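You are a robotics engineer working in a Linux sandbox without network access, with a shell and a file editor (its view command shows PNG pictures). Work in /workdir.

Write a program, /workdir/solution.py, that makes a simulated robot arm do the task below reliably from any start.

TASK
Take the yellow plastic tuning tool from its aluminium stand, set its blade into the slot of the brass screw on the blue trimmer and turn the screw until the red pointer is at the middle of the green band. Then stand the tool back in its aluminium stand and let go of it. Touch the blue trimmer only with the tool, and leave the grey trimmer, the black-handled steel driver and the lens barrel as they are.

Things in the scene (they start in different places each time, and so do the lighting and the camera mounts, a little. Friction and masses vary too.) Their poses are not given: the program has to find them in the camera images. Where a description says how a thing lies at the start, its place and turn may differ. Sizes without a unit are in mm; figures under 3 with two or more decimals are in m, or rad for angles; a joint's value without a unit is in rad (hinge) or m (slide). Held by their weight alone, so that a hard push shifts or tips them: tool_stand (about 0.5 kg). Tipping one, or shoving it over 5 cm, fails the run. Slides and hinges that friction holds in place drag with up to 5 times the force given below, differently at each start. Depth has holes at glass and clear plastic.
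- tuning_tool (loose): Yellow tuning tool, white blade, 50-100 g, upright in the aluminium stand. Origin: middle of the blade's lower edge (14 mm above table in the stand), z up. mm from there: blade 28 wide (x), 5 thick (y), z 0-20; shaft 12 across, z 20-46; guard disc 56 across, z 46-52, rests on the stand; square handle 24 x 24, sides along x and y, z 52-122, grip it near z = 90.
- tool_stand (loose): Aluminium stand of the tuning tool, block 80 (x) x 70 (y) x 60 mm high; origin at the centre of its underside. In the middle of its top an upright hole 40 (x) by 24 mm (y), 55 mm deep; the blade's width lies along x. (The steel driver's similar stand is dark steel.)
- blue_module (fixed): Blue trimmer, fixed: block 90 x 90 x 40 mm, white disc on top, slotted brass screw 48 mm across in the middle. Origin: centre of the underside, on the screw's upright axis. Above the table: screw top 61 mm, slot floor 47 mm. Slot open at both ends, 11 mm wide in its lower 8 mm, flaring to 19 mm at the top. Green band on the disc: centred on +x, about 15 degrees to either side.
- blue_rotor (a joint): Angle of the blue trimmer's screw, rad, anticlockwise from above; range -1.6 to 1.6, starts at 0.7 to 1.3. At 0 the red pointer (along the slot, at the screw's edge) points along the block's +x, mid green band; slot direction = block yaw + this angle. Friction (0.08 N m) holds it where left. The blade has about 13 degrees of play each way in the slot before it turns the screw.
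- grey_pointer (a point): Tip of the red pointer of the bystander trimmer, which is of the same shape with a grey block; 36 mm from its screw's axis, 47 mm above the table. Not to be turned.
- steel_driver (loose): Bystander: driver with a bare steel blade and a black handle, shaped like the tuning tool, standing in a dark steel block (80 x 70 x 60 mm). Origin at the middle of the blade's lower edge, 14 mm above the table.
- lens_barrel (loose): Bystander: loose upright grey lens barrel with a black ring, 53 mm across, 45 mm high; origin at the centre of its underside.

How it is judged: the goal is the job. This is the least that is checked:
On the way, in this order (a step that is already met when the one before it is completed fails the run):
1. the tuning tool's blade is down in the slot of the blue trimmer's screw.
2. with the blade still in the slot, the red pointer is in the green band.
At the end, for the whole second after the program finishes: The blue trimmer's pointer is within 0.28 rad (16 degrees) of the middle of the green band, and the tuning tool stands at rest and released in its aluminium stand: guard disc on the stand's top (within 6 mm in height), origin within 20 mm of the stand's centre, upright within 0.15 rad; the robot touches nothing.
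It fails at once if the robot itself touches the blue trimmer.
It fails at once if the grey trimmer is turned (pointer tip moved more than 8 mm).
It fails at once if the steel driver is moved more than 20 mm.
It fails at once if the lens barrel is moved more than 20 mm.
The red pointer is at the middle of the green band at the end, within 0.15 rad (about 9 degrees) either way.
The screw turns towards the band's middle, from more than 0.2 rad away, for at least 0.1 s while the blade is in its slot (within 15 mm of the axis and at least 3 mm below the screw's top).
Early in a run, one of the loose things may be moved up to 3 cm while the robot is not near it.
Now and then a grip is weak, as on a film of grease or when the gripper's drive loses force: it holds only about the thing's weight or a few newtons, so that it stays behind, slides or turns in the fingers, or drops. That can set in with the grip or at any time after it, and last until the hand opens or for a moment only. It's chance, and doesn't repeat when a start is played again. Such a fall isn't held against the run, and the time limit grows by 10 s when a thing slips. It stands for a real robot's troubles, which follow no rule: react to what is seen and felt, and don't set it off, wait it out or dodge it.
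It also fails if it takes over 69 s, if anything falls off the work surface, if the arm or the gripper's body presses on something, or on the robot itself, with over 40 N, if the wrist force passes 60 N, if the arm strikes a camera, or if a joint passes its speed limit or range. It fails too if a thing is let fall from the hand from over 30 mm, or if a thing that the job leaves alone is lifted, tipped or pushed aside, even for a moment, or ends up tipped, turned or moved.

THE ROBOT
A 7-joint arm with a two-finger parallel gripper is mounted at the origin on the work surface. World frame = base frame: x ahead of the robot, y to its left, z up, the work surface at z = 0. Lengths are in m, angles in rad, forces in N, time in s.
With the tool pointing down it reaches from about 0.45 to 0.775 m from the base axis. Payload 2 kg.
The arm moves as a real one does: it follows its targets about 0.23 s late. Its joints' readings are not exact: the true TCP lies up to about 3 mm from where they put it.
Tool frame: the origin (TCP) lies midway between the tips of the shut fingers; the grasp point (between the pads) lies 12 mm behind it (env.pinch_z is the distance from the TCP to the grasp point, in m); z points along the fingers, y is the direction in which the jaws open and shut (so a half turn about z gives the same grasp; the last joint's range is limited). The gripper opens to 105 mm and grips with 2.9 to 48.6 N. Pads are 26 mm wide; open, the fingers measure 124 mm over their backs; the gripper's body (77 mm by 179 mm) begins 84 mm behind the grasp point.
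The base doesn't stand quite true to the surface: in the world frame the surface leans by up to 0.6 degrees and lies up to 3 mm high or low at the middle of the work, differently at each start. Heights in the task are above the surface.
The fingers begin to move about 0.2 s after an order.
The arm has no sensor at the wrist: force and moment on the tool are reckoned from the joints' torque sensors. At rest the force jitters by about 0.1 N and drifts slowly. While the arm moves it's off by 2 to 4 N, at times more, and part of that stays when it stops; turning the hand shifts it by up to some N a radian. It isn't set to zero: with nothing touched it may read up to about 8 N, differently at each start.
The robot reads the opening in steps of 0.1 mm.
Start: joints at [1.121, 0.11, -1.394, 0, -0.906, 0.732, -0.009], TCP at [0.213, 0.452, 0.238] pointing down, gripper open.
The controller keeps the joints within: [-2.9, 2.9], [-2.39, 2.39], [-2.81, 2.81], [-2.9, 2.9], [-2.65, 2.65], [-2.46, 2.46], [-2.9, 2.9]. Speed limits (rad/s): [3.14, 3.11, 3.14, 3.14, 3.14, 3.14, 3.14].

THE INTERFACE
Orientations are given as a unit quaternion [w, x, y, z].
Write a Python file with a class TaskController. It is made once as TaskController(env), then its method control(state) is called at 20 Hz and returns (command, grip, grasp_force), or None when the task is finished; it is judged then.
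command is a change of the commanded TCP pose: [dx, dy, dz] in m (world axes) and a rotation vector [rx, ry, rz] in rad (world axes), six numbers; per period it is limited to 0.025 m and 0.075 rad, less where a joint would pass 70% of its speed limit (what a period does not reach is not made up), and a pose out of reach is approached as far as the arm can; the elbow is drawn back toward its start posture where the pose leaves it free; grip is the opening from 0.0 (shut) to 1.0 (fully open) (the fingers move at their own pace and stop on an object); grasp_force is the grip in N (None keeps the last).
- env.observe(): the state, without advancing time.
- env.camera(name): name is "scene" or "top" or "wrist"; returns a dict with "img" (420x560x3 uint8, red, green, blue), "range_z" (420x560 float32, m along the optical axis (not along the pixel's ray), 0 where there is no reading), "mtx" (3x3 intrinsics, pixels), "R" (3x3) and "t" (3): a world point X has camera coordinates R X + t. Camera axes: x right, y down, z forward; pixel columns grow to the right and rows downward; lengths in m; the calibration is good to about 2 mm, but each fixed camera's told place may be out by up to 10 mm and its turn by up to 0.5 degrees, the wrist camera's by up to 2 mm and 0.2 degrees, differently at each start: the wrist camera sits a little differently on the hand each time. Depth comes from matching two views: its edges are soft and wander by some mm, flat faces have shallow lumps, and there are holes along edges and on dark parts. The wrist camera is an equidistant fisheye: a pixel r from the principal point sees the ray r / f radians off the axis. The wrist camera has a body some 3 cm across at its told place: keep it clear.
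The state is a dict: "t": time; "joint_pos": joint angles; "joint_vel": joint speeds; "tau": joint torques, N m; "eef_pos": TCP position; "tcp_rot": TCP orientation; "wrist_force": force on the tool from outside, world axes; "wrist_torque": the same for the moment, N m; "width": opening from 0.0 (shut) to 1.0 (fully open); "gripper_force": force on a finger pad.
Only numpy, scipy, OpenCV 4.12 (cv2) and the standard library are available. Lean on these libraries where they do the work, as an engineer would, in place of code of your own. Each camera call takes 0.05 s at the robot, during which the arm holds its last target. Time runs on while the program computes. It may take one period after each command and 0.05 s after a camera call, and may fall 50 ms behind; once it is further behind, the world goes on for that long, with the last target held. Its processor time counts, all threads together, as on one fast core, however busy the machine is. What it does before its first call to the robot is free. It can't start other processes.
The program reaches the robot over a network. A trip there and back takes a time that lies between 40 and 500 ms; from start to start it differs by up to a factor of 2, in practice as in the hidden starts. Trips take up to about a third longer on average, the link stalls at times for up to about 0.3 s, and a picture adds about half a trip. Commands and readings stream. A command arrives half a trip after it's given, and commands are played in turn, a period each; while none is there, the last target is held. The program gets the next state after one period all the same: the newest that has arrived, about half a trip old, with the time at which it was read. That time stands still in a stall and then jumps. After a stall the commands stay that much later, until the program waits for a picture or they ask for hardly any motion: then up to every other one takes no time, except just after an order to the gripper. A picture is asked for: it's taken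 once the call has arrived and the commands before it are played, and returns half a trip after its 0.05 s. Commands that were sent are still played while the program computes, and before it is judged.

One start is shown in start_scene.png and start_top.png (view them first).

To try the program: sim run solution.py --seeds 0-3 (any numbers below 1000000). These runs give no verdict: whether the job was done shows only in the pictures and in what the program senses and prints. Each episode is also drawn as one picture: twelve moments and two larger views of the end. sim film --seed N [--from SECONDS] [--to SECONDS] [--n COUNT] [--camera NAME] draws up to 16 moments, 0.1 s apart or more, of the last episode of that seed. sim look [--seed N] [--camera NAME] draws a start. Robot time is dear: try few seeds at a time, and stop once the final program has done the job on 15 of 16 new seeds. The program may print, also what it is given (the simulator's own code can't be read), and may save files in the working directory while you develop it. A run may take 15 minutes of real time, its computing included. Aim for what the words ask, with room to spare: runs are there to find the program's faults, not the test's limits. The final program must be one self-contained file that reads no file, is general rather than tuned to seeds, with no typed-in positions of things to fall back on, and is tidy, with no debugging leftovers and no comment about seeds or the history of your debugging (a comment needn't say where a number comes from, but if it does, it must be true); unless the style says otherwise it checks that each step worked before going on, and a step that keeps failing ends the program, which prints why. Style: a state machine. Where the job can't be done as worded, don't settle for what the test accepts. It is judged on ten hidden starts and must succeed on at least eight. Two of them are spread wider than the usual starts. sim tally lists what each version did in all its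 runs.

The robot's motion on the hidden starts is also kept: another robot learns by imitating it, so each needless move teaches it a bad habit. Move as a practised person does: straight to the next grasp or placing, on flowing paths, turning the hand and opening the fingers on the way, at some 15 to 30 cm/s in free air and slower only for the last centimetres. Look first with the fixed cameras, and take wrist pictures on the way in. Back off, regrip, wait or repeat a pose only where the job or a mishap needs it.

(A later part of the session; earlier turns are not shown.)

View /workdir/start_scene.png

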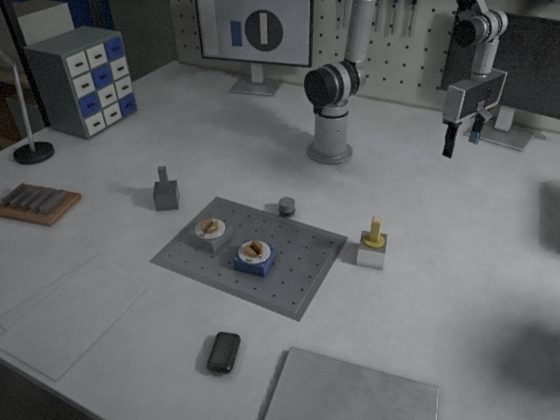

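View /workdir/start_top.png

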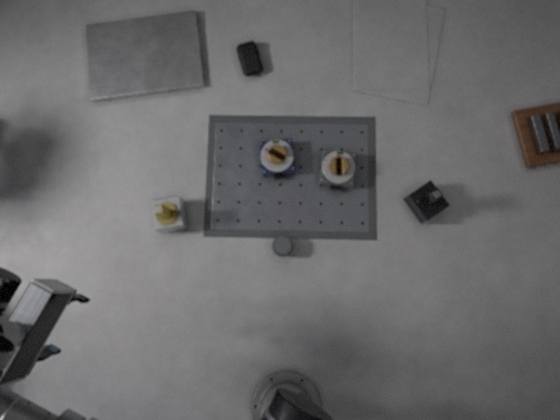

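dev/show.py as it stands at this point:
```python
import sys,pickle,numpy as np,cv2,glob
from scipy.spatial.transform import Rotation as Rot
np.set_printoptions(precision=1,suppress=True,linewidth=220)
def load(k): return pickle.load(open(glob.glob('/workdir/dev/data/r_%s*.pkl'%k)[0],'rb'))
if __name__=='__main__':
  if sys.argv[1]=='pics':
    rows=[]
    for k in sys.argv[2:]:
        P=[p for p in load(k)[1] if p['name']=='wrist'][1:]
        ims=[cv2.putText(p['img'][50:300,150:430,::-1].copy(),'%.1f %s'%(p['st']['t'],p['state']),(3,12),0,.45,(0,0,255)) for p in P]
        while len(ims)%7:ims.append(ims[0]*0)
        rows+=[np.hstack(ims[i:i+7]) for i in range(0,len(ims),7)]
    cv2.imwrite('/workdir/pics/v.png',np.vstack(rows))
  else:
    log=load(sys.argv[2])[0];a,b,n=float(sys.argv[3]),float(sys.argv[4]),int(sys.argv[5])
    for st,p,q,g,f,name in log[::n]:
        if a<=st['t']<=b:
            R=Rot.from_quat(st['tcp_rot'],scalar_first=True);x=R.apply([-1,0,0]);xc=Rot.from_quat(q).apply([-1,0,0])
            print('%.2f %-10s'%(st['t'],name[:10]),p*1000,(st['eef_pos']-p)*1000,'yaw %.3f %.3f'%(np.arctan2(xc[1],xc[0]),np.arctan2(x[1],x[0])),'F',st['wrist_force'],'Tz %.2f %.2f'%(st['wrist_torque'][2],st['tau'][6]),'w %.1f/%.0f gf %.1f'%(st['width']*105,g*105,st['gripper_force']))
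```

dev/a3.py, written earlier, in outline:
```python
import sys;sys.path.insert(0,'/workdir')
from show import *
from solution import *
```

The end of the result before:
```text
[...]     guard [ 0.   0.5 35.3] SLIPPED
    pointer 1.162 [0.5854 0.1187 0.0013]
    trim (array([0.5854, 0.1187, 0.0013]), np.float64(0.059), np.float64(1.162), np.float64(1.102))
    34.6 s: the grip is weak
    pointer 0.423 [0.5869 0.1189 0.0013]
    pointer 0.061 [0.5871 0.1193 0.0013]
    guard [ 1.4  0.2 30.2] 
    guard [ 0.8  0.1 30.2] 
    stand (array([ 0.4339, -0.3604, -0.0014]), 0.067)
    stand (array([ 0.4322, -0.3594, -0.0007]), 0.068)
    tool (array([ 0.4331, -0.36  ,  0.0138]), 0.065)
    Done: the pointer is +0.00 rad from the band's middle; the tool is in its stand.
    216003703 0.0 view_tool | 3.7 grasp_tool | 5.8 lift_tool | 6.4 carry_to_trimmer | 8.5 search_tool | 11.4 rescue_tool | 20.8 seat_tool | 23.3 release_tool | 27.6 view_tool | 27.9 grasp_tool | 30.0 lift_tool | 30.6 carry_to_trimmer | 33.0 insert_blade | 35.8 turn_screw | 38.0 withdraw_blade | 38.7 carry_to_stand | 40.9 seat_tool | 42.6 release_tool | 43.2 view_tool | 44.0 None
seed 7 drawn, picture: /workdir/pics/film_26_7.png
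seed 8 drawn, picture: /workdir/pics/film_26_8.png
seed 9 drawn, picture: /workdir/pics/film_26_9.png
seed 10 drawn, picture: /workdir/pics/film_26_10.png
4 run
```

```bash
cd /workdir; python3 dev/show.py log 216014009 18.4 26.5 2 | cut -c1-150; python3 dev/show.py log 216003703 32.5 36 2; python3 dev/show.py log 215980748 5.7 8.3 2; python3 - <<'E'
import sys;sys.path.insert(0,'dev')
from show import *
ims=[[p for p in load(k)[1] if p['state']=='search_tool' and p['name']=='wrist'][-1]['img'][...,::-1] for k in('215980748','215989410','216014009','216003703')]
cv2.imwrite('pics/v.png',np.vstack([np.hstack(ims[:2]),np.hstack(ims[2:])]))
E
```

View /workdir/pics/v.png

View /workdir/pics/film_26_9.png

```text
18.44 seat_tool  [ 423.1 -344.4  213.7] [ 0.5  0.7 27.3] yaw 1.200 1.203 F [-1.9 -1.  -1.5] Tz -0.06 -0.26 w 23.8/0 gf 40.0
18.53 seat_tool  [ 423.1 -344.4  193.2] [ 0.7  0.2 46.8] yaw 1.200 1.206 F [-1.8 -0.9 -1.4] Tz -0.06 -0.28 w 23.8/0 gf 40.0
18.63 seat_tool  [ 423.1 -344.4  171.9] [ 2.  -0.5 62.8] yaw 1.200 1.210 F [-1.8 -0.9 -1.8] Tz -0.05 -0.27 w 23.8/0 gf 40.0
18.74 seat_tool  [ 423.1 -344.4  156.3] [ 2.  -0.5 63.7] yaw 1.200 1.207 F [-1.7 -0.8 -1.5] Tz -0.06 -0.29 w 23.8/0 gf 40.0
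18.84 seat_tool  [ 423.1 -344.4  146.6] [ 0.7 -1.  53.8] yaw 1.200 1.201 F [-1.3 -1.1 -1.3] Tz -0.07 -0.31 w 23.8/0 gf 40.0
18.93 seat_tool  [ 423.1 -344.4  142.2] [-0.4 -1.2 39.6] yaw 1.200 1.197 F [-2.5 -1.4 -1.9] Tz -0.10 -0.25 w 23.8/0 gf 40.0
19.03 seat_tool  [ 423.1 -344.4  138.7] [-1.2 -1.4 26. ] yaw 1.200 1.193 F [-2.  -2.6 -2.3] Tz -0.15 -0.39 w 23.8/0 gf 40.0
19.14 seat_tool  [ 423.1 -344.4  135.3] [-1.1 -1.  17.1] yaw 1.200 1.194 F [-1.5 -2.5 -2.4] Tz -0.16 -0.34 w 23.8/0 gf 40.0
19.24 seat_tool  [ 423.1 -344.4  131.8] [-0.5 -0.5 14. ] yaw 1.200 1.197 F [-0.9 -2.1 -2.8] Tz -0.15 -0.45 w 23.8/0 gf 40.0
19.34 seat_tool  [ 423.1 -344.4  142.4] [-0.1  0.   0. ] yaw 1.200 1.200 F [-2.1 -6.  13.5] Tz -0.16 -0.40 w 23.8/0 gf 40.0
19.44 seat_tool  [ 423.1 -344.4  145. ] [-0.1  0.2 -3. ] yaw 1.200 1.205 F [-3.3 -7.4 23.9] Tz -0.09 -0.42 w 23.8/0 gf 40.0
19.54 seat_tool  [ 423.1 -344.4  149.5] [  0.5  -1.3 -13.3] yaw 1.200 1.201 F [-0.5 -2.5 -4.3] Tz -0.15 -0.34 w 23.8/0 gf 40.0
19.64 seat_tool  [ 423.8 -342.8  150. ] [ -0.2  -2.5 -14.2] yaw 1.200 1.197 F [-0.9 -1.9 -2.7] Tz -0.13 0.09 w 23.8/0 gf 40.0
19.74 seat_tool  [ 425.5 -338.3  146.5] [-2.8 -5.9 -9.2] yaw 1.200 1.191 F [-0.9 -3.  -3.3] Tz -0.16 0.05 w 23.8/0 gf 40.0
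19.84 seat_tool  [ 425.7 -337.9  142.4] [-3.7 -5.6  0. ] yaw 1.200 1.192 F [-0.9 -2.3 -2.8] Tz -0.15 0.06 w 23.8/0 gf 40.0
19.94 seat_tool  [ 425.7 -337.9  139. ] [-3.3 -5.1  7.4] yaw 1.200 1.196 F [-1.4 -2.2 -3.3] Tz -0.14 0.00 w 23.8/0 gf 40.0
20.04 seat_tool  [ 425.7 -337.9  135.5] [-1.4 -3.5 12.7] yaw 1.200 1.202 F [-1.4 -1.5 -2.7] Tz -0.12 -0.05 w 23.8/0 gf 40.0
20.14 seat_tool  [ 425.7 -337.9  132. ] [-0.4 -1.4 13.5] yaw 1.200 1.201 F [-1.4 -1.6 -3.3] Tz -0.12 -0.40 w 23.8/0 gf 40.0
20.23 seat_tool  [ 425.7 -337.9  128.5] [-0.4 -0.2 14.8] yaw 1.200 1.202 F [-2.  -1.8 -3. ] Tz -0.11 -0.36 w 23.8/0 gf 40.0
20.34 seat_tool  [ 425.7 -337.9  143.9] [ 0.   0.9 -0.8] yaw 1.200 1.206 F [-3.5 -4.3 11.6] Tz 0.02 -0.45 w 23.8/0 gf 40.0
20.44 seat_tool  [ 425.7 -337.9  148. ] [ 0.3  1.5 -5.1] yaw 1.200 1.210 F [-5.5 -6.1 24.2] Tz 0.13 -0.49 w 23.8/0 gf 40.0
20.54 seat_tool  [ 425.7 -337.9  150.4] [ 0.6  1.6 -7.5] yaw 1.200 1.209 F [-6.  -5.6 21.5] Tz 0.25 -0.02 w 23.8/0 gf 40.0
20.64 seat_tool  [ 424.1 -341.9  149.9] [ 2.3  5.7 -6.8] yaw 1.200 1.204 F [-1.8 -2.5  5.4] Tz -0.16 0.14 w 23.8/0 gf 40.0
20.74 seat_tool  [ 421.2 -349.4  147.3] [ 5.1 13.2 -3.5] yaw 1.200 1.198 F [-1.8 -1.5 -3.1] Tz -0.10 0.16 w 23.8/0 gf 40.0
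20.84 seat_tool  [ 420.6 -350.9  143.1] [ 5.5 14.5  3.2] yaw 1.200 1.198 F [-1.4 -1.5 -2.6] Tz -0.11 0.11 w 23.8/0 gf 40.0
20.86 seat_tool  [ 420.6 -350.9  139.7] [ 5.6 14.2  7.2] yaw 1.200 1.199 F [-1.6 -1.3 -2.7] Tz -0.10 0.14 w 23.8/0 gf 40.0
21.04 seat_tool  [ 420.6 -350.9  136.3] [ 5.6  7.3 15.5] yaw 1.200 1.210 F [-1.2 -2.  -2.3] Tz -0.13 -0.38 w 23.8/0 gf 40.0
21.13 seat_tool  [ 420.6 -350.9  132.9] [ 3.1  4.4 16.2] yaw 1.200 1.206 F [-1.8 -1.6 -3.3] Tz -0.08 -0.37 w 23.8/0 gf 40.0
21.24 seat_tool  [ 420.6 -350.9  129.5] [ 1.1  2.9 16.4] yaw 1.200 1.202 F [-2.  -1.1 -3.6] Tz -0.06 -0.37 w 23.8/0 gf 40.0
21.34 seat_tool  [ 420.6 -350.9  126.1] [ 0.5  1.7 17. ] yaw 1.200 1.202 F [-1.9 -1.3 -3. ] Tz -0.09 -0.32 w 23.8/0 gf 40.0
21.44 seat_tool  [ 420.6 -350.9  122.7] [ 0.2  0.9 17.9] yaw 1.200 1.203 F [-2.  -0.6 -2.8] Tz -0.03 -0.32 w 23.8/0 gf 40.0
21.53 seat_tool  [ 420.6 -350.9  119.3] [ 0.8 -0.6 18.5] yaw 1.200 1.204 F [-1.8 -0.7 -3.2] Tz -0.04 -0.29 w 23.8/0 gf 40.0
21.63 seat_tool  [ 420.6 -350.9  115.9] [ 0.8 -0.8 18.1] yaw 1.200 1.204 F [-1.9 -0.6 -3.1] Tz -0.04 -0.31 w 23.8/0 gf 40.0
21.74 seat_tool  [ 420.6 -350.9  112.5] [ 0.4 -0.3 16.9] yaw 1.200 1.201 F [-2.2 -0.6 -3.3] Tz -0.03 -0.33 w 23.8/0 gf 40.0
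21.84 seat_tool  [ 420.6 -350.9  109.1] [ 0.1 -0.1 16.4] yaw 1.200 1.200 F [-1.9 -0.3 -3.3] Tz -0.02 -0.26 w 23.8/0 gf 40.0
21.93 seat_tool  [ 420.6 -350.9  105.7] [ 0.  -0.1 16.5] yaw 1.200 1.200 F [-2.2 -0.1 -3.4] Tz -0.00 -0.26 w 23.8/0 gf 40.0
22.04 seat_tool  [ 420.6 -350.9  102.3] [-0.1 -0.2 16.1] yaw 1.200 1.199 F [-1.9 -0.5 -3.2] Tz -0.02 -0.30 w 23.8/0 gf 40.0
22.14 seat_tool  [ 420.6 -350.9   98.8] [-0.2 -0.2 16. ] yaw 1.200 1.199 F [-1.6 -0.3 -3.2] Tz -0.02 -0.30 w 23.8/0 gf 40.0
22.24 seat_tool  [ 420.6 -350.9   95.4] [-0.3 -0.3 16. ] yaw 1.200 1.199 F [-2.  -0.5 -2.9] Tz -0.03 -0.26 w 23.8/0 gf 40.0
22.33 seat_tool  [ 420.6 -350.9   93.2] [-0.3 -0.4 15. ] yaw 1.200 1.198 F [-2.  -0.7 -3.3] Tz -0.05 -0.28 w 23.8/0 gf 40.0
22.43 seat_tool  [ 420.6 -350.9   92.4] [-0.4 -0.5 12.5] yaw 1.200 1.198 F [-1.6 -0.4 -3.2] Tz -0.03 -0.32 w 23.8/0 gf 40.0
22.52 seat_tool  [ 420.6 -350.9   92.4] [-0.5 -0.6  9.3] yaw 1.200 1.198 F [-1.4 -0.6 -3. ] Tz -0.03 -0.33 w 23.8/0 gf 40.0
22.64 seat_tool  [ 420.6 -350.9  101.7] [-0.5 -0.2 -1.4] yaw 1.200 1.201 F [-1.2 -4.5 21.2] Tz -0.25 -0.32 w 23.8/0 gf 40.0
22.74 seat_tool  [ 420.6 -350.9  106.7] [-0.5  0.1 -6.7] yaw 1.200 1.204 F [-0.3 -2.4 26.3] Tz -0.32 -0.31 w 23.8/0 gf 40.0
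22.83 seat_tool  [ 420.6 -350.9  117.8] [ -0.5   0.2 -17.9] yaw 1.200 1.205 F [ 0.9 -2.  27. ] Tz -0.43 -0.02 w 23.8/0 gf 40.0
22.94 seat_tool  [ 420.6 -350.9  133. ] [ -0.4   0.1 -33.2] yaw 1.200 1.201 F [ 0.  -2.5 23.6] Tz -0.36 0.26 w 23.8/0 gf 40.0
23.04 seat_tool  [ 420.6 -350.9  144.1] [ -0.4  -0.4 -43.7] yaw 1.200 1.194 F [-2.2 -0.8 -2.5] Tz -0.05 0.21 w 23.8/0 gf 40.0
23.14 seat_tool  [ 420.6 -350.9  149.2] [ -1.4   0.9 -43.2] yaw 1.200 1.187 F [-1.5 -0.8 -4.1] Tz -0.06 0.12 w 23.8/0 gf 40.0
23.24 seat_tool  [ 422.4 -350.1  150.1] [ -4.1   0.  -30. ] yaw 1.200 1.190 F [-2.  -0.5 -2.8] Tz -0.04 0.21 w 23.8/0 gf 40.0
23.34 seat_tool  [ 428.5 -347.5  147.3] [ -8.6  -3.7 -12.3] yaw 1.200 1.197 F [-1.4 -0.6 -2.5] Tz -0.03 0.19 w 23.8/0 gf 40.0
23.44 seat_tool  [ 429.7 -346.9  142.3] [-8.8 -4.2  2.1] yaw 1.200 1.200 F [-1.7  0.1 -2.6] Tz 0.01 0.20 w 23.8/0 gf 40.0
23.54 seat_tool  [ 429.7 -346.9  138.8] [-7.9 -4.2  9.2] yaw 1.200 1.198 F [-1.3 -0.5 -2.8] Tz -0.04 0.18 w 23.8/0 gf 40.0
23.63 seat_tool  [ 429.7 -346.9  135.3] [-6.1 -3.  13.3] yaw 1.200 1.197 F [-1.7 -1.  -3.2] Tz -0.07 0.12 w 23.8/0 gf 40.0
23.74 seat_tool  [ 429.7 -346.9  131.9] [-3.5 -0.4 16.9] yaw 1.200 1.202 F [-1.9 -0.8 -2.6] Tz -0.07 0.04 w 23.8/0 gf 40.0
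23.82 seat_tool  [ 429.7 -346.9  128.4] [-1.3 -0.8 17.9] yaw 1.200 1.203 F [-2.  -1.2 -2.8] Tz -0.08 -0.30 w 23.8/0 gf 40.0
23.94 seat_tool  [ 429.7 -346.9  141.7] [ 0.4 -0.9  0.6] yaw 1.200 1.205 F [-4.4 -4.5 14.4] Tz -0.00 -0.23 w 23.8/0 gf 40.0
24.04 seat_tool  [ 429.7 -346.9  143.2] [ 0.9 -0.  -1.4] yaw 1.200 1.209 F [-6.8 -6.4 25.4] Tz 0.22 -0.26 w 23.8/0 gf 40.0
24.14 seat_tool  [ 429.7 -346.9  147.8] [ 1.3  0.5 -6.3] yaw 1.200 1.212 F [-6.7 -6.6 28.9] Tz 0.20 -0.17 w 23.8/0 gf 40.0
24.24 seat_tool  [ 429.7 -346.9  150.4] [ 1.4  0.5 -8.9] yaw 1.200 1.209 F [-6.3 -6.4 25.8] Tz 0.15 0.17 w 23.8/0 gf 40.0
24.32 seat_tool  [ 425.2 -345.2  149.9] [ 6.  -1.3 -8.1] yaw 1.200 1.204 F [-3.6 -4.5 13.9] Tz -0.06 0.19 w 23.8/0 gf 40.0
24.44 seat_tool  [ 417.8 -342.3  146.9] [13.4 -4.4 -4.2] yaw 1.200 1.198 F [-1.1 -2.1 -0.2] Tz -0.22 0.15 w 23.8/0 gf 40.0
24.54 seat_tool  [ 416.6 -341.9  142.8] [14.2 -4.6  1.6] yaw 1.200 1.196 F [-1.5 -2.2 -2.9] Tz -0.15 0.05 w 23.8/0 gf 40.0
24.63 seat_tool  [ 416.6 -341.9  139.3] [13.7 -3.7  9.2] yaw 1.200 1.202 F [-0.8 -2.8 -2.2] Tz -0.19 -0.45 w 23.8/0 gf 40.0
24.73 seat_tool  [ 416.6 -341.9  135.8] [ 9.2  0.1 14.3] yaw 1.200 1.209 F [-0.9 -1.3 -1.2] Tz -0.09 -0.39 w 23.8/0 gf 40.0
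24.82 seat_tool  [ 416.6 -341.9  132.3] [ 4.9  1.1 14.7] yaw 1.200 1.206 F [-1.7 -1.5 -1.8] Tz -0.10 -0.30 w 23.8/0 gf 40.0
24.94 seat_tool  [ 416.6 -341.9  128.8] [ 2.1  1.  14. ] yaw 1.200 1.203 F [-2.4 -1.4 -2.1] Tz -0.08 -0.25 w 23.8/0 gf 40.0
25.04 seat_tool  [ 416.6 -341.9  125.3] [ 1.   0.8 15.3] yaw 1.200 1.204 F [-2.4 -1.4 -2.3] Tz -0.08 -0.25 w 23.8/0 gf 40.0
25.14 seat_tool  [ 416.6 -341.9  121.8] [ 0.7  0.8 16.4] yaw 1.200 1.206 F [-1.6 -1.4 -1.6] Tz -0.23 -0.19 w 23.8/0 gf 40.0
25.24 seat_tool  [ 416.6 -341.9  118.3] [ 0.5  0.6 15.5] yaw 1.200 1.204 F [-1.4 -1.5 -1.5] Tz -0.22 -0.21 w 23.8/0 gf 40.0
25.34 seat_tool  [ 416.6 -341.9  114.8] [ 0.3  0.5 14.2] yaw 1.200 1.202 F [-1.6 -1.2 -1.7] Tz -0.20 -0.21 w 23.8/0 gf 40.0
25.43 seat_tool  [ 416.6 -341.9  111.3] [ 0.2  0.5 13.8] yaw 1.200 1.201 F [-1.3 -1.8 -1.9] Tz -0.25 -0.26 w 23.8/0 gf 40.0
25.52 seat_tool  [ 416.6 -341.9  107.8] [ 0.1  0.3 13.8] yaw 1.200 1.200 F [-0.9 -2.1 -2. ] Tz -0.26 -0.27 w 23.8/0 gf 40.0
25.63 seat_tool  [ 416.6 -341.9  104.3] [ 0.   0.1 13.3] yaw 1.200 1.200 F [-1.1 -1.7 -1.8] Tz -0.25 -0.27 w 23.8/0 gf 40.0
25.73 seat_tool  [ 416.6 -341.9  100.8] [-0.1  0.  13.2] yaw 1.200 1.199 F [-0.6 -2.4 -1.7] Tz -0.28 -0.33 w 23.8/0 gf 40.0
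25.84 seat_tool  [ 416.6 -341.9   97.3] [-0.1 -0.1 12.9] yaw 1.200 1.199 F [-1.4 -2.4 -2. ] Tz -0.29 -0.28 w 23.8/0 gf 40.0
25.94 seat_tool  [ 416.6 -341.9   94.1] [-0.2 -0.2 12.5] yaw 1.200 1.199 F [-1.4 -2.5 -2.4] Tz -0.30 -0.32 w 23.8/0 gf 40.0
26.04 seat_tool  [ 416.6 -341.9   92.4] [-0.3 -0.3 10.8] yaw 1.200 1.198 F [-1.4 -2.3 -2.3] Tz -0.30 -0.28 w 23.8/0 gf 40.0
26.07 seat_tool  [ 416.6 -341.9   92.4] [-0.3 -0.4  9.9] yaw 1.200 1.198 F [-1.3 -2.1 -2.1] Tz -0.27 -0.29 w 23.8/0 gf 40.0
26.24 seat_tool  [ 416.6 -341.9   99.8] [-0.4  0.   0. ] yaw 1.200 1.202 F [-0.8 -5.1 23.1] Tz -0.47 -0.27 w 23.8/0 gf 40.0
26.34 release_to [ 416.6 -341.9   99.8] [-0.4  0.3 -0.4] yaw 1.200 1.205 F [ 0.7 -3.  27.9] Tz -0.61 -0.19 w 23.8/60 gf 40.0
26.44 release_to [ 416.6 -341.9   99.8] [-0.4  0.4 -0.5] yaw 1.200 1.205 F [ 0.4 -2.3 27.6] Tz -0.50 -0.01 w 23.8/60 gf 40.0
32.53 carry_to_t [537.  -16.2 185.5] [-28.9 -85.6   3. ] yaw 0.902 0.688 F [-0.3  5.1  2. ] Tz 0.06 -0.20 w 23.8/0 gf 40.0
32.63 carry_to_t [544.2   6.8 185.5] [-29.6 -85.6   2.9] yaw 0.957 0.745 F [0.1 5.3 2.1] Tz -0.04 -0.30 w 23.8/0 gf 40.0
32.68 carry_to_t [551.3  29.7 185.5] [-33.9 -97.    2.9] yaw 1.012 0.774 F [-0.4  5.2  2.9] Tz -0.01 -0.26 w 23.8/0 gf 40.0
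32.83 carry_to_t [557.5  49.4 185.5] [-29.9 -84.4   2.9] yaw 1.059 0.854 F [1.2 5.  3.1] Tz -0.31 -0.60 w 23.8/0 gf 40.0
32.93 carry_to_t [562.1  64.1 185.5] [-27.  -75.4   2.9] yaw 1.093 0.911 F [0.8 5.4 3.2] Tz -0.23 -0.46 w 23.8/0 gf 40.0
33.03 insert_bla [565.9  75.8 185.3] [-25.7 -69.6   3. ] yaw 1.119 0.954 F [0.4 4.3 2. ] Tz -0.29 -0.54 w 23.8/0 gf 40.0
33.37 insert_bla [572.5  91.9 184.1] [-13.3 -29.7   3.8] yaw 1.142 1.087 F [-0.5  5.4  2.9] Tz -0.14 -0.38 w 23.8/0 gf 40.0
33.48 insert_bla [579.1 105.8 181.6] [-17.3 -37.5   5.3] yaw 1.153 1.102 F [-0.8  4.2  2.3] Tz -0.18 -0.41 w 23.8/0 gf 40.0
33.58 insert_bla [583.3 114.4 173.3] [-18.1 -38.9  13.3] yaw 1.159 1.116 F [0.4 3.3 1.8] Tz -0.37 -0.54 w 23.8/0 gf 40.0
33.67 insert_bla [585.2 118.3 159.2] [-14.2 -31.2  26.4] yaw 1.161 1.134 F [1.4 3.9 2. ] Tz -0.51 -0.25 w 23.8/0 gf 40.0
33.77 insert_bla [585.4 118.7 149.2] [ -7.8 -17.6  33. ] yaw 1.162 1.148 F [1.1 4.  2.7] Tz -0.45 -0.21 w 23.8/0 gf 40.0
33.88 insert_bla [585.4 118.7 144.4] [-4.3 -8.2 30.3] yaw 1.162 1.157 F [1.8 3.3 2.7] Tz -0.42 -0.17 w 23.8/0 gf 40.0
33.98 insert_bla [585.4 118.7 141. ] [-0.3 -2.6 24.9] yaw 1.162 1.161 F [2.1 3.7 3. ] Tz -0.51 -0.26 w 23.8/0 gf 40.0
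34.08 insert_bla [585.4 118.7 137.6] [ 1.2 -0.5 18.9] yaw 1.162 1.162 F [1.4 3.6 2.9] Tz -0.46 -0.18 w 23.8/0 gf 40.0
34.17 insert_bla [585.4 118.7 134.2] [ 0.4 -0.3 14.8] yaw 1.162 1.161 F [1.2 4.  3.1] Tz -0.49 -0.22 w 23.8/0 gf 40.0
34.27 insert_bla [585.4 118.7 131.9] [ 0.4 -0.2 12.6] yaw 1.162 1.161 F [1.2 3.2 3.3] Tz -0.42 -0.13 w 23.8/0 gf 40.0
34.38 insert_bla [585.4 118.7 131.1] [ 0.5 -0.1  9.3] yaw 1.162 1.161 F [1.3 3.4 3.4] Tz -0.47 -0.22 w 23.8/0 gf 40.0
34.47 insert_bla [585.4 118.7 131.1] [0.4 0.  5.9] yaw 1.162 1.161 F [1.1 2.7 3.1] Tz -0.37 -0.17 w 23.8/0 gf 40.0
34.57 insert_bla [585.4 118.7 130.8] [0.2 0.  3.2] yaw 1.162 1.161 F [1.2 2.9 2.7] Tz -0.41 -0.18 w 23.8/0 gf 40.0
34.67 insert_bla [585.4 118.7 130.6] [0.1 0.1 2. ] yaw 1.161 1.162 F [1.  2.9 2.6] Tz -0.39 -0.11 w 23.8/38 gf 40.0
34.77 insert_bla [585.4 118.7 130.6] [0.2 0.1 1.5] yaw 1.161 1.162 F [1.2 3.  2.8] Tz -0.41 -0.16 w 23.8/38 gf 40.0
34.88 insert_bla [585.4 118.7 130.6] [0.3 0.2 1.2] yaw 1.161 1.162 F [1.1 2.8 2.9] Tz -0.41 -0.18 w 23.8/38 gf 40.0
34.98 insert_bla [585.4 118.7 130.6] [0.2 0.2 0.9] yaw 1.161 1.161 F [1.2 3.1 3.6] Tz -0.42 -0.16 w 25.8/38 gf 0.0
35.08 insert_bla [585.4 118.7 130.6] [0.3 0.2 0.9] yaw 1.161 1.161 F [1.1 3.  3.7] Tz -0.40 -0.14 w 35.9/38 gf 0.0
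35.17 insert_bla [585.2 118.3 128.1] [0.5 0.7 3.3] yaw 1.161 1.161 F [1.1 3.  3.6] Tz -0.40 -0.16 w 37.8/38 gf 0.0
35.27 insert_bla [584.9 117.5 123.6] [0.8 1.4 7.7] yaw 1.161 1.161 F [1.1 2.9 3.6] Tz -0.39 -0.13 w 38.0/38 gf 0.0
35.38 insert_bla [584.8 117.3 122.8] [0.8 1.6 8.2] yaw 1.161 1.161 F [1.  3.1 3.9] Tz -0.38 -0.16 w 38.0/0 gf 0.0
35.48 insert_bla [584.8 117.3 122.8] [0.9 1.6 6.1] yaw 1.161 1.161 F [0.7 3.1 3.9] Tz -0.34 -0.29 w 38.0/0 gf 0.0
35.58 insert_bla [584.8 117.3 122.8] [0.1 1.4 2.9] yaw 1.161 1.161 F [1.5 3.2 3.7] Tz -0.50 -0.70 w 38.0/0 gf 0.0
35.67 insert_bla [584.8 117.3 122.8] [-0.3  1.3  1.1] yaw 1.161 1.162 F [1.6 3.2 3.7] Tz -0.49 -0.70 w 36.0/0 gf 0.0
35.77 turn_screw [584.8 117.3 122.8] [-0.2  1.6  0.8] yaw 1.157 1.162 F [1.7 3.  4.2] Tz -0.49 -0.73 w 23.8/0 gf 39.9
35.88 turn_screw [584.8 117.3 122.8] [-0.2  1.7  0.8] yaw 1.136 1.163 F [1.4 2.9 4.8] Tz -0.50 -0.76 w 23.8/0 gf 39.9
35.98 turn_screw [584.8 117.3 122.8] [-0.2  1.7  0.8] yaw 1.090 1.163 F [1.3 2.9 5.5] Tz -0.50 -0.58 w 23.8/0 gf 39.9
5.72 carry_to_t [436.1   4.  186.3] [16.  71.4  4.9] yaw 0.257 0.030 F [ 1.3 -5.7 -0.1] Tz 0.33 0.02 w 23.8/0 gf 40.0
5.82 carry_to_t [432.  -17.7 186.3] [16.2 72.3  4.9] yaw 0.327 0.096 F [ 1.2 -4.4 -0.2] Tz 0.26 -0.09 w 23.8/28 gf 40.0
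5.92 carry_to_t [427.9 -39.4 186.3] [16.3 72.6  4.9] yaw 0.397 0.165 F [ 1.  -3.7  0.3] Tz 0.21 -0.14 w 23.8/28 gf 40.0
6.02 carry_to_t [423.8 -61.1 186.3] [16.4 72.6  4.9] yaw 0.466 0.234 F [ 0.8 -4.8  0.5] Tz 0.22 -0.11 w 23.8/28 gf 40.0
6.12 carry_to_t [419.7 -82.9 186.3] [16.3 72.5  4.9] yaw 0.535 0.303 F [ 1.  -4.7  0.6] Tz 0.22 -0.11 w 25.6/28 gf 0.0
6.22 carry_to_t [ 415.6 -104.5  186.3] [16.4 72.3  5. ] yaw 0.603 0.373 F [ 0.9 -3.4 -0.2] Tz 0.17 -0.19 w 28.0/0 gf 0.0
6.31 carry_to_t [ 412.1 -123.1  186.3] [16.1 70.9  5. ] yaw 0.660 0.436 F [ 0.4 -3.4  1.1] Tz 0.11 -0.21 w 28.3/0 gf 0.0
6.42 carry_to_t [ 409.5 -137.   186.3] [13.8 59.3  5. ] yaw 0.703 0.516 F [ 0.7 -3.6  1.4] Tz 0.13 -0.17 w 28.3/0 gf 0.0
6.52 insert_bla [ 408.5 -146.4  186.3] [10.7 49.2  5. ] yaw 0.734 0.576 F [ 1.3 -4.2  1.5] Tz 0.16 -0.23 w 26.3/0 gf 0.0
6.77 insert_bla [ 414.3 -150.9  185.8] [-5.9 15.6  4.7] yaw 0.773 0.690 F [ 1.5 -3.6  0.5] Tz 0.14 -0.11 w 0.5/0 gf 0.0
6.86 insert_bla [ 427.5 -150.3  184.8] [-20.6  10.    5.3] yaw 0.820 0.707 F [ 2.1 -3.1  0.6] Tz 0.17 -0.09 w 0.4/0 gf 0.0
6.96 insert_bla [ 445.9 -146.4  183.6] [-38.7   1.6   6.6] yaw 0.874 0.731 F [ 1.1 -4.1  0.7] Tz 0.13 -0.16 w 0.4/0 gf 0.0
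7.07 insert_bla [ 462.2 -143.   181.5] [-49.6  -5.9   8.5] yaw 0.922 0.767 F [ 0.6 -3.6  0.3] Tz 0.10 -0.17 w 0.4/0 gf 0.0
7.17 insert_bla [ 472.7 -140.7  173.9] [-49.7 -11.   15.4] yaw 0.953 0.804 F [ 0.4 -3.6  0.9] Tz 0.08 -0.18 w 0.4/0 gf 0.0
7.26 insert_bla [ 477.8 -139.6  160.1] [-41.1 -11.5  28.2] yaw 0.968 0.847 F [ 0.9 -3.   1.2] Tz 0.07 -0.18 w 0.4/0 gf 0.0
7.35 insert_bla [ 478.5 -139.5  146.6] [-27.3  -9.5  39.5] yaw 0.970 0.889 F [ 1.8 -2.5  1. ] Tz 0.09 -0.15 w 0.4/0 gf 0.0
7.45 insert_bla [ 478.5 -139.5  138.9] [-15.2  -7.1  41.1] yaw 0.970 0.924 F [ 1.5 -2.2  1.6] Tz 0.06 -0.20 w 0.4/0 gf 0.0
7.56 insert_bla [ 478.5 -139.5  135.1] [-6.2 -4.7 33.2] yaw 0.970 0.949 F [ 1.  -2.8  1.1] Tz 0.02 -0.24 w 0.4/0 gf 0.0
7.66 insert_bla [ 478.5 -139.5  131.7] [-0.7 -3.5 25. ] yaw 0.970 0.961 F [ 2.2 -2.4  1.1] Tz 0.09 -0.13 w 0.4/0 gf 0.0
7.76 insert_bla [ 478.5 -139.5  128.2] [-0.8 -2.  17.7] yaw 0.970 0.966 F [ 0.7 -2.1  0.6] Tz 0.03 -0.21 w 0.4/0 gf 0.0
7.86 insert_bla [ 478.5 -139.5  125.1] [-0.6 -1.3 14.2] yaw 0.970 0.969 F [ 1.5 -2.2  1.1] Tz 0.07 -0.17 w 0.4/0 gf 0.0
7.96 insert_bla [ 478.5 -139.5  123.4] [-0.2 -1.1 11.5] yaw 0.970 0.970 F [ 1.  -2.3  1.1] Tz 0.04 -0.26 w 0.4/0 gf 0.0
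8.07 insert_bla [ 478.5 -139.5  123.4] [ 0.1 -0.3  7.3] yaw 0.970 0.970 F [ 1.6 -2.8  0.5] Tz 0.08 -0.18 w 0.4/0 gf 0.0
8.16 insert_bla [ 478.5 -139.5  123.4] [ 0.  -0.1  4.2] yaw 0.970 0.970 F [ 1.  -2.9  0.1] Tz 0.05 -0.15 w 0.4/0 gf 0.0
8.26 search_too [ 478.5 -139.5  126.4] [-0.1  0.1 -1.1] yaw 0.970 0.970 F [ 0.9 -3.4 -0.2] Tz 0.04 -0.20 w 0.4/60 gf 0.0
```

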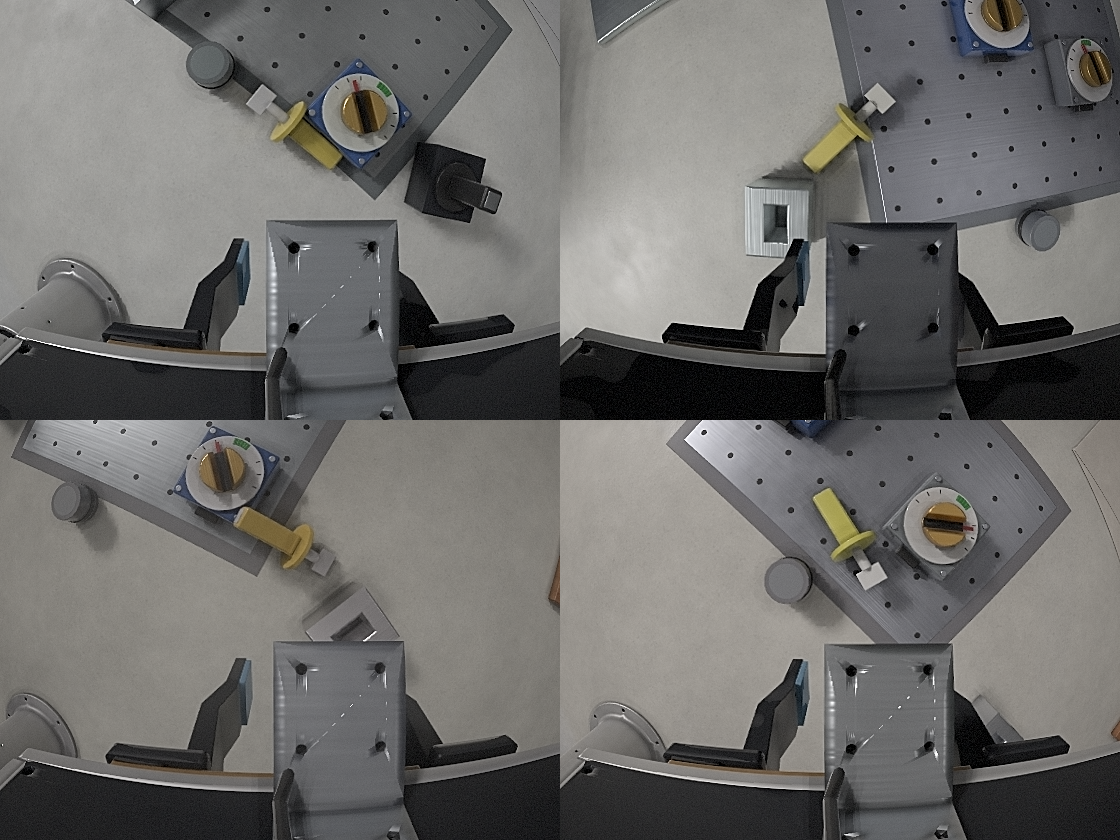

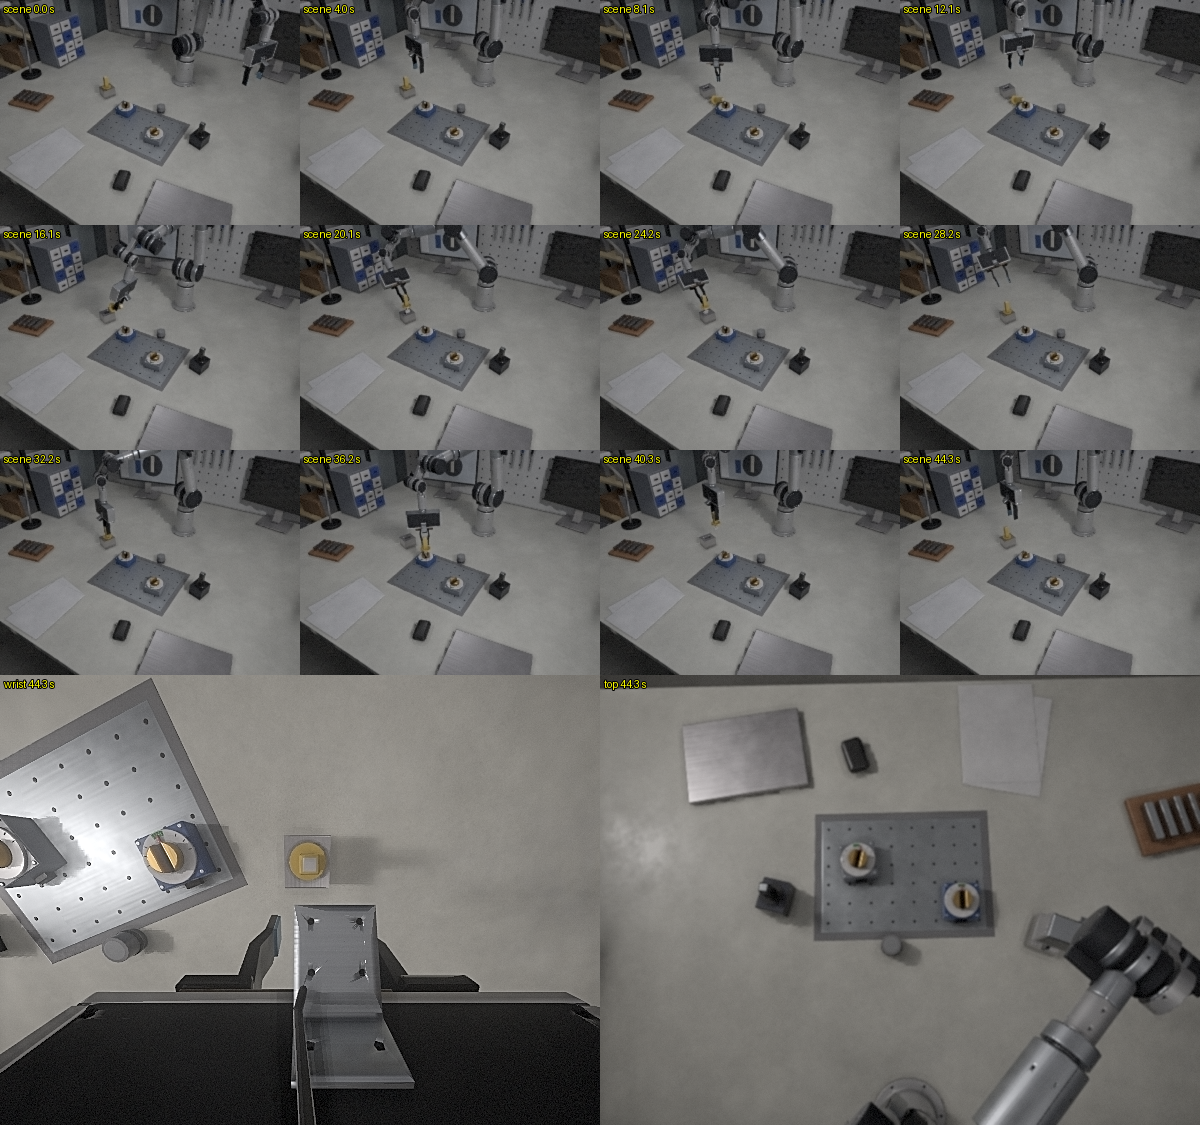

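```bash
cd /workdir; python3 dev/show.py log 216014009 12.5 15.8 2 | cut -c1-150; cat > dev/a8.py <<'E'
from a3 import *
ims=[]
for k in ('215980748','215989410','216014009','216003703'):
    V=list(views(k));s,v,h=V[1];sv=Survey(View('top',load(k)[1][1]));w=np.median(v.warmth[v.around(sv.stand().p,.03)&(v.yellow>.06)])
    s,v,h=[x for x in V if x[0]['state']=='search_tool'][-1]
    t=find_fallen_tool(v,h.p,w)
    d=cv2.applyColorMap(np.clip(v.points[...,2]/.1*255,0,255).astype('u1'),cv2.COLORMAP_TURBO);d[~v.valid]=0
    im=s['img'][...,::-1].copy();L=t.to_local(v.points.reshape(-1,3).astype(float));on=(abs(tool_distance(L))<.0015).reshape(420,560);im[on]=im[on]//2+[0,0,120]
    ims.append(np.vstack([im[:240,150:450],d[:240,150:450]]))
    if k=='216014009':
        for x in V:
            if x[0]['state']=='search_tool':
                t=find_fallen_tool(x[1],h.p,w);print(t.p*1000,t.axis*100,x[1].origin*1000)
cv2.imwrite('pics/v.png',cv2.resize(np.hstack(ims),None,fx=1.65,fy=1.65))
E
python3 dev/a8.py; sim film --seed 9 --from 13 --to 19.5 --n 12 --camera wrist
```

View /workdir/pics/v.png

```text
12.54 rescue_too [ 469.7 -224.   240. ] [-6.8 -5.9  1.9] yaw 1.586 1.486 F [-1.3 -1.  -1.8] Tz 0.03 -0.19 w 60.0/60 gf 0.0
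12.64 rescue_too [ 469.7 -224.   240. ] [-3.6 -2.9  1.2] yaw 1.586 1.533 F [-1.3 -0.1 -1.6] Tz 0.09 -0.17 w 60.0/60 gf 0.0
12.74 rescue_too [ 469.7 -224.   240. ] [-1.6 -0.9  0.8] yaw 1.586 1.563 F [-1.3 -0.3 -1.6] Tz 0.08 -0.13 w 60.0/60 gf 0.0
12.84 rescue_too [ 469.7 -224.   237. ] [-0.6 -0.1  3.8] yaw 1.586 1.577 F [-1.9 -0.5 -1.7] Tz 0.11 -0.10 w 60.0/60 gf 0.0
12.94 rescue_too [ 469.7 -224.   228.4] [-0.2 -0.  12.4] yaw 1.586 1.582 F [-1.8 -0.6 -1.4] Tz 0.09 -0.14 w 60.0/60 gf 0.0
13.04 rescue_too [ 469.7 -224.   213.9] [ 0.  -0.1 26.5] yaw 1.586 1.584 F [-1.9 -0.7 -1.3] Tz 0.10 -0.06 w 60.0/60 gf 0.0
13.14 rescue_too [ 469.7 -224.   193.5] [ 0.4 -0.1 44.8] yaw 1.586 1.586 F [-1.7 -0.7 -1.3] Tz 0.11 0.41 w 60.0/60 gf 0.0
13.24 rescue_too [ 469.7 -224.   167.6] [ 0.8 -0.1 65.3] yaw 1.586 1.585 F [-2.  -1.2 -1.5] Tz 0.08 0.35 w 60.0/60 gf 0.0
13.34 rescue_too [ 469.7 -224.   140. ] [ 1.2 -0.1 81.6] yaw 1.586 1.584 F [-2.4 -0.4 -1.3] Tz 0.16 0.46 w 60.0/60 gf 0.0
13.44 rescue_too [ 469.7 -224.   112.5] [ 1.3  0.1 90.2] yaw 1.586 1.585 F [-2.3  0.  -1.9] Tz 0.18 0.51 w 60.0/60 gf 0.0
13.54 rescue_too [ 469.7 -224.    87. ] [ 1.4  0.3 92.1] yaw 1.586 1.586 F [-2.  -0.  -1.9] Tz 0.16 0.45 w 60.0/60 gf 0.0
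13.62 rescue_too [ 469.7 -224.    67.3] [ 1.5  0.4 90.4] yaw 1.586 1.586 F [-2.   0.8 -2.7] Tz 0.20 0.56 w 60.0/60 gf 0.0
13.74 rescue_too [ 469.7 -224.    53.4] [ 1.5  0.6 72.9] yaw 1.586 1.587 F [-1.3 -0.8 -3.3] Tz 0.07 0.39 w 60.0/60 gf 0.0
13.83 rescue_too [ 469.7 -224.    45.3] [ 0.9  0.9 57.5] yaw 1.586 1.588 F [-0.9 -0.3 -2.6] Tz 0.07 0.34 w 60.0/60 gf 0.0
13.93 rescue_too [ 469.7 -224.    41.5] [ 0.4  1.1 41.6] yaw 1.586 1.588 F [-1.5 -0.2 -3. ] Tz 0.09 0.45 w 60.0/60 gf 0.0
14.03 rescue_too [ 469.7 -224.    38.1] [ 0.9  1.1 29.2] yaw 1.586 1.588 F [-1.1  0.2 -2.8] Tz 0.11 0.41 w 60.0/60 gf 0.0
14.14 rescue_too [ 469.7 -224.    34.6] [ 0.6  1.2 19.6] yaw 1.586 1.589 F [-1.2  0.5 -2.4] Tz 0.12 0.40 w 60.0/60 gf 0.0
14.23 rescue_too [ 469.7 -224.    31.5] [ 0.5  1.3 15.8] yaw 1.586 1.589 F [-1.1  0.5 -2.9] Tz 0.11 0.42 w 60.0/60 gf 0.0
14.34 rescue_too [ 469.7 -224.    29.8] [ 0.9  1.2 12.6] yaw 1.586 1.588 F [-0.2  0.6 -3.4] Tz 0.06 0.35 w 60.0/60 gf 0.0
14.44 rescue_too [ 469.7 -224.    29.8] [1.1 1.2 8.8] yaw 1.586 1.588 F [-0.3 -0.2 -2.8] Tz 0.02 0.27 w 60.0/60 gf 0.0
14.54 rescue_too [ 469.7 -224.    29.8] [1.  1.3 5.3] yaw 1.586 1.588 F [-0.5 -0.1 -2.8] Tz 0.04 0.38 w 60.0/60 gf 0.0
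14.63 rescue_too [ 469.7 -224.    29.8] [0.6 1.  2.8] yaw 1.586 1.588 F [-0.5 -0.1 -2.6] Tz 0.03 0.30 w 60.0/0 gf 0.0
14.74 rescue_too [ 469.7 -224.    29.8] [0.3 0.5 1.3] yaw 1.586 1.587 F [-0.6 -0.2 -2.3] Tz 0.03 0.32 w 60.0/0 gf 0.0
14.84 rescue_too [ 469.7 -224.    29.8] [0.3 0.3 0.9] yaw 1.586 1.586 F [-0.8 -0.1 -2.4] Tz 0.05 0.35 w 60.0/0 gf 0.0
14.94 rescue_too [ 469.7 -224.    29.8] [0.3 0.2 0.8] yaw 1.586 1.586 F [-0.6 -0.1 -2.2] Tz 0.05 0.30 w 50.5/0 gf 0.0
15.03 rescue_too [ 469.7 -224.    29.8] [0.3 0.2 0.8] yaw 1.586 1.586 F [-0.6 -0.  -2.2] Tz 0.04 0.35 w 35.6/0 gf 0.0
15.14 rescue_too [ 469.7 -224.    31. ] [ 0.4  0.2 -0.5] yaw 1.586 1.586 F [-0.6  0.1 -2. ] Tz 0.06 0.35 w 23.9/0 gf 39.5
15.24 rescue_too [ 469.7 -224.    36.4] [ 0.4  0.2 -6. ] yaw 1.586 1.586 F [-0.5 -0.1 -1.7] Tz 0.06 0.35 w 23.9/0 gf 39.5
15.33 rescue_too [ 469.7 -224.    48.1] [  0.4   0.2 -17.7] yaw 1.586 1.586 F [-0.5 -0.1 -1.6] Tz 0.07 0.33 w 23.9/0 gf 39.5
15.44 rescue_too [ 469.7 -224.    65.8] [  0.4   0.2 -35.3] yaw 1.586 1.586 F [-0.5 -0.  -1.7] Tz 0.06 -0.18 w 23.9/0 gf 39.5
15.54 rescue_too [ 469.7 -224.    89.3] [ -0.8  -0.  -57.2] yaw 1.586 1.592 F [ 0.1 -0.1 -4.1] Tz 0.04 -0.17 w 23.9/0 gf 39.5
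15.64 rescue_too [ 469.7 -224.   116.8] [ -3.6  -0.9 -74.9] yaw 1.586 1.594 F [-0.6 -0.1 -3.9] Tz -0.00 -0.18 w 23.9/0 gf 39.5
15.73 rescue_too [ 469.7 -224.   144.6] [ -1.8  -0.7 -86.3] yaw 1.586 1.591 F [-0.1  1.2 -3.6] Tz 0.09 -0.10 w 23.9/0 gf 39.5
[ 471.3 -299.7    8. ] [-0.8 92.6 37.7] [ 473.3 -190.9  391.4]
[ 470.5 -299.3    8.2] [-0.8 92.7 37.4] [ 457.  -244.6  391.1]
picture: /workdir/pics/part_0_9.png
```

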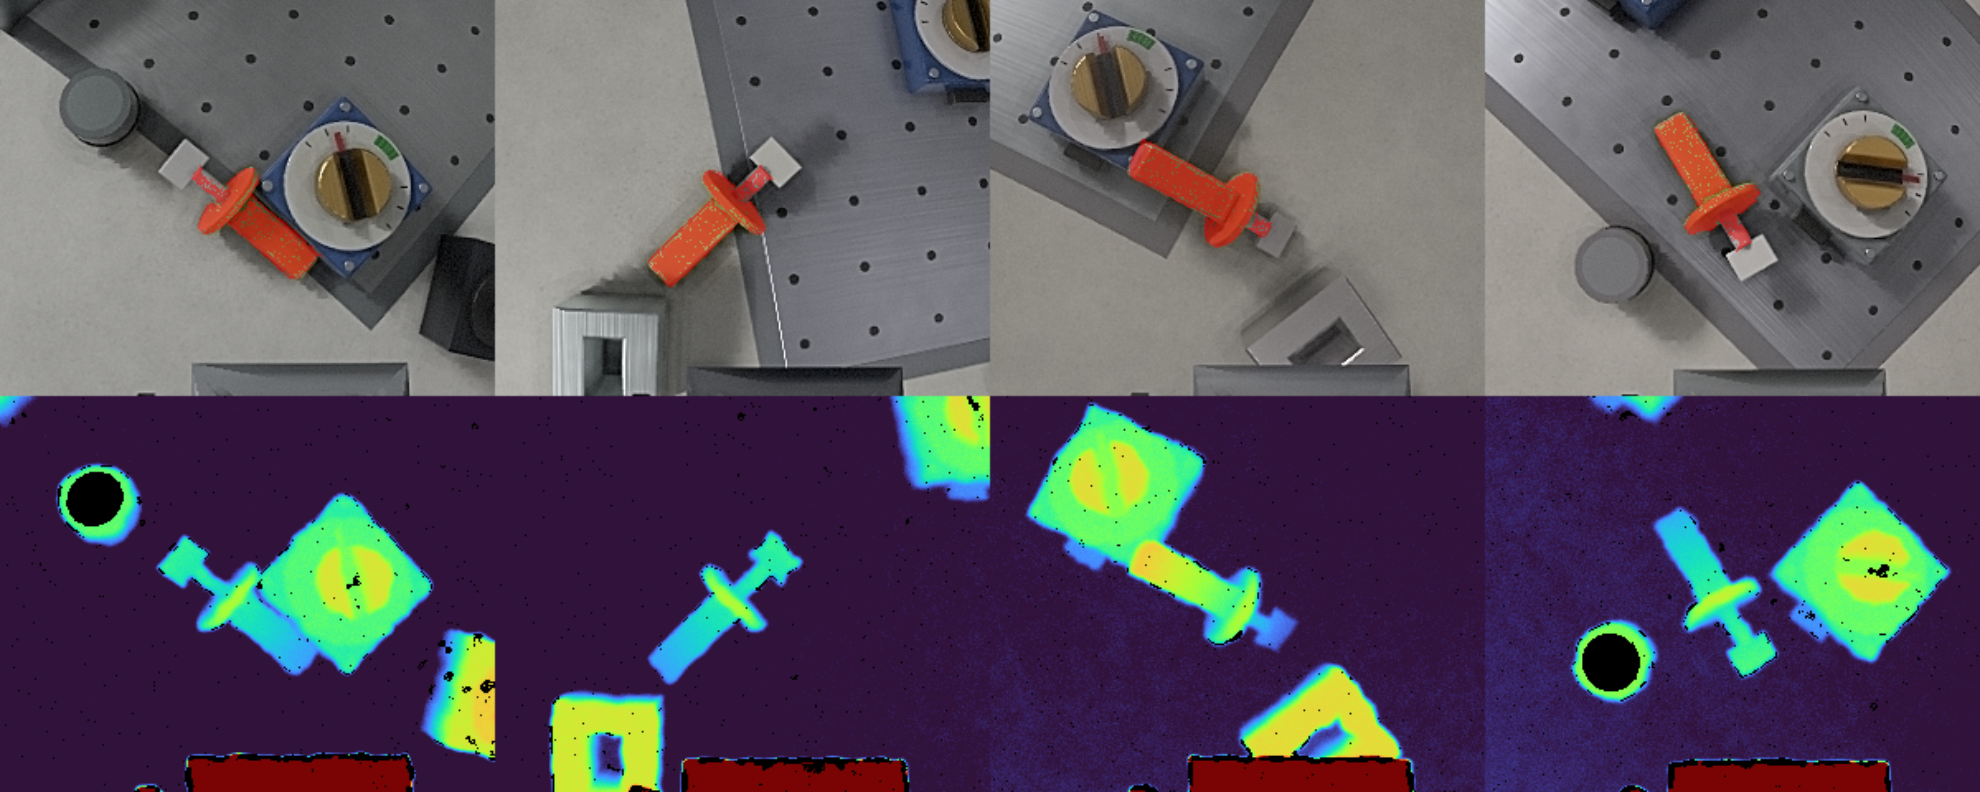

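View /workdir/pics/part_0_9.png

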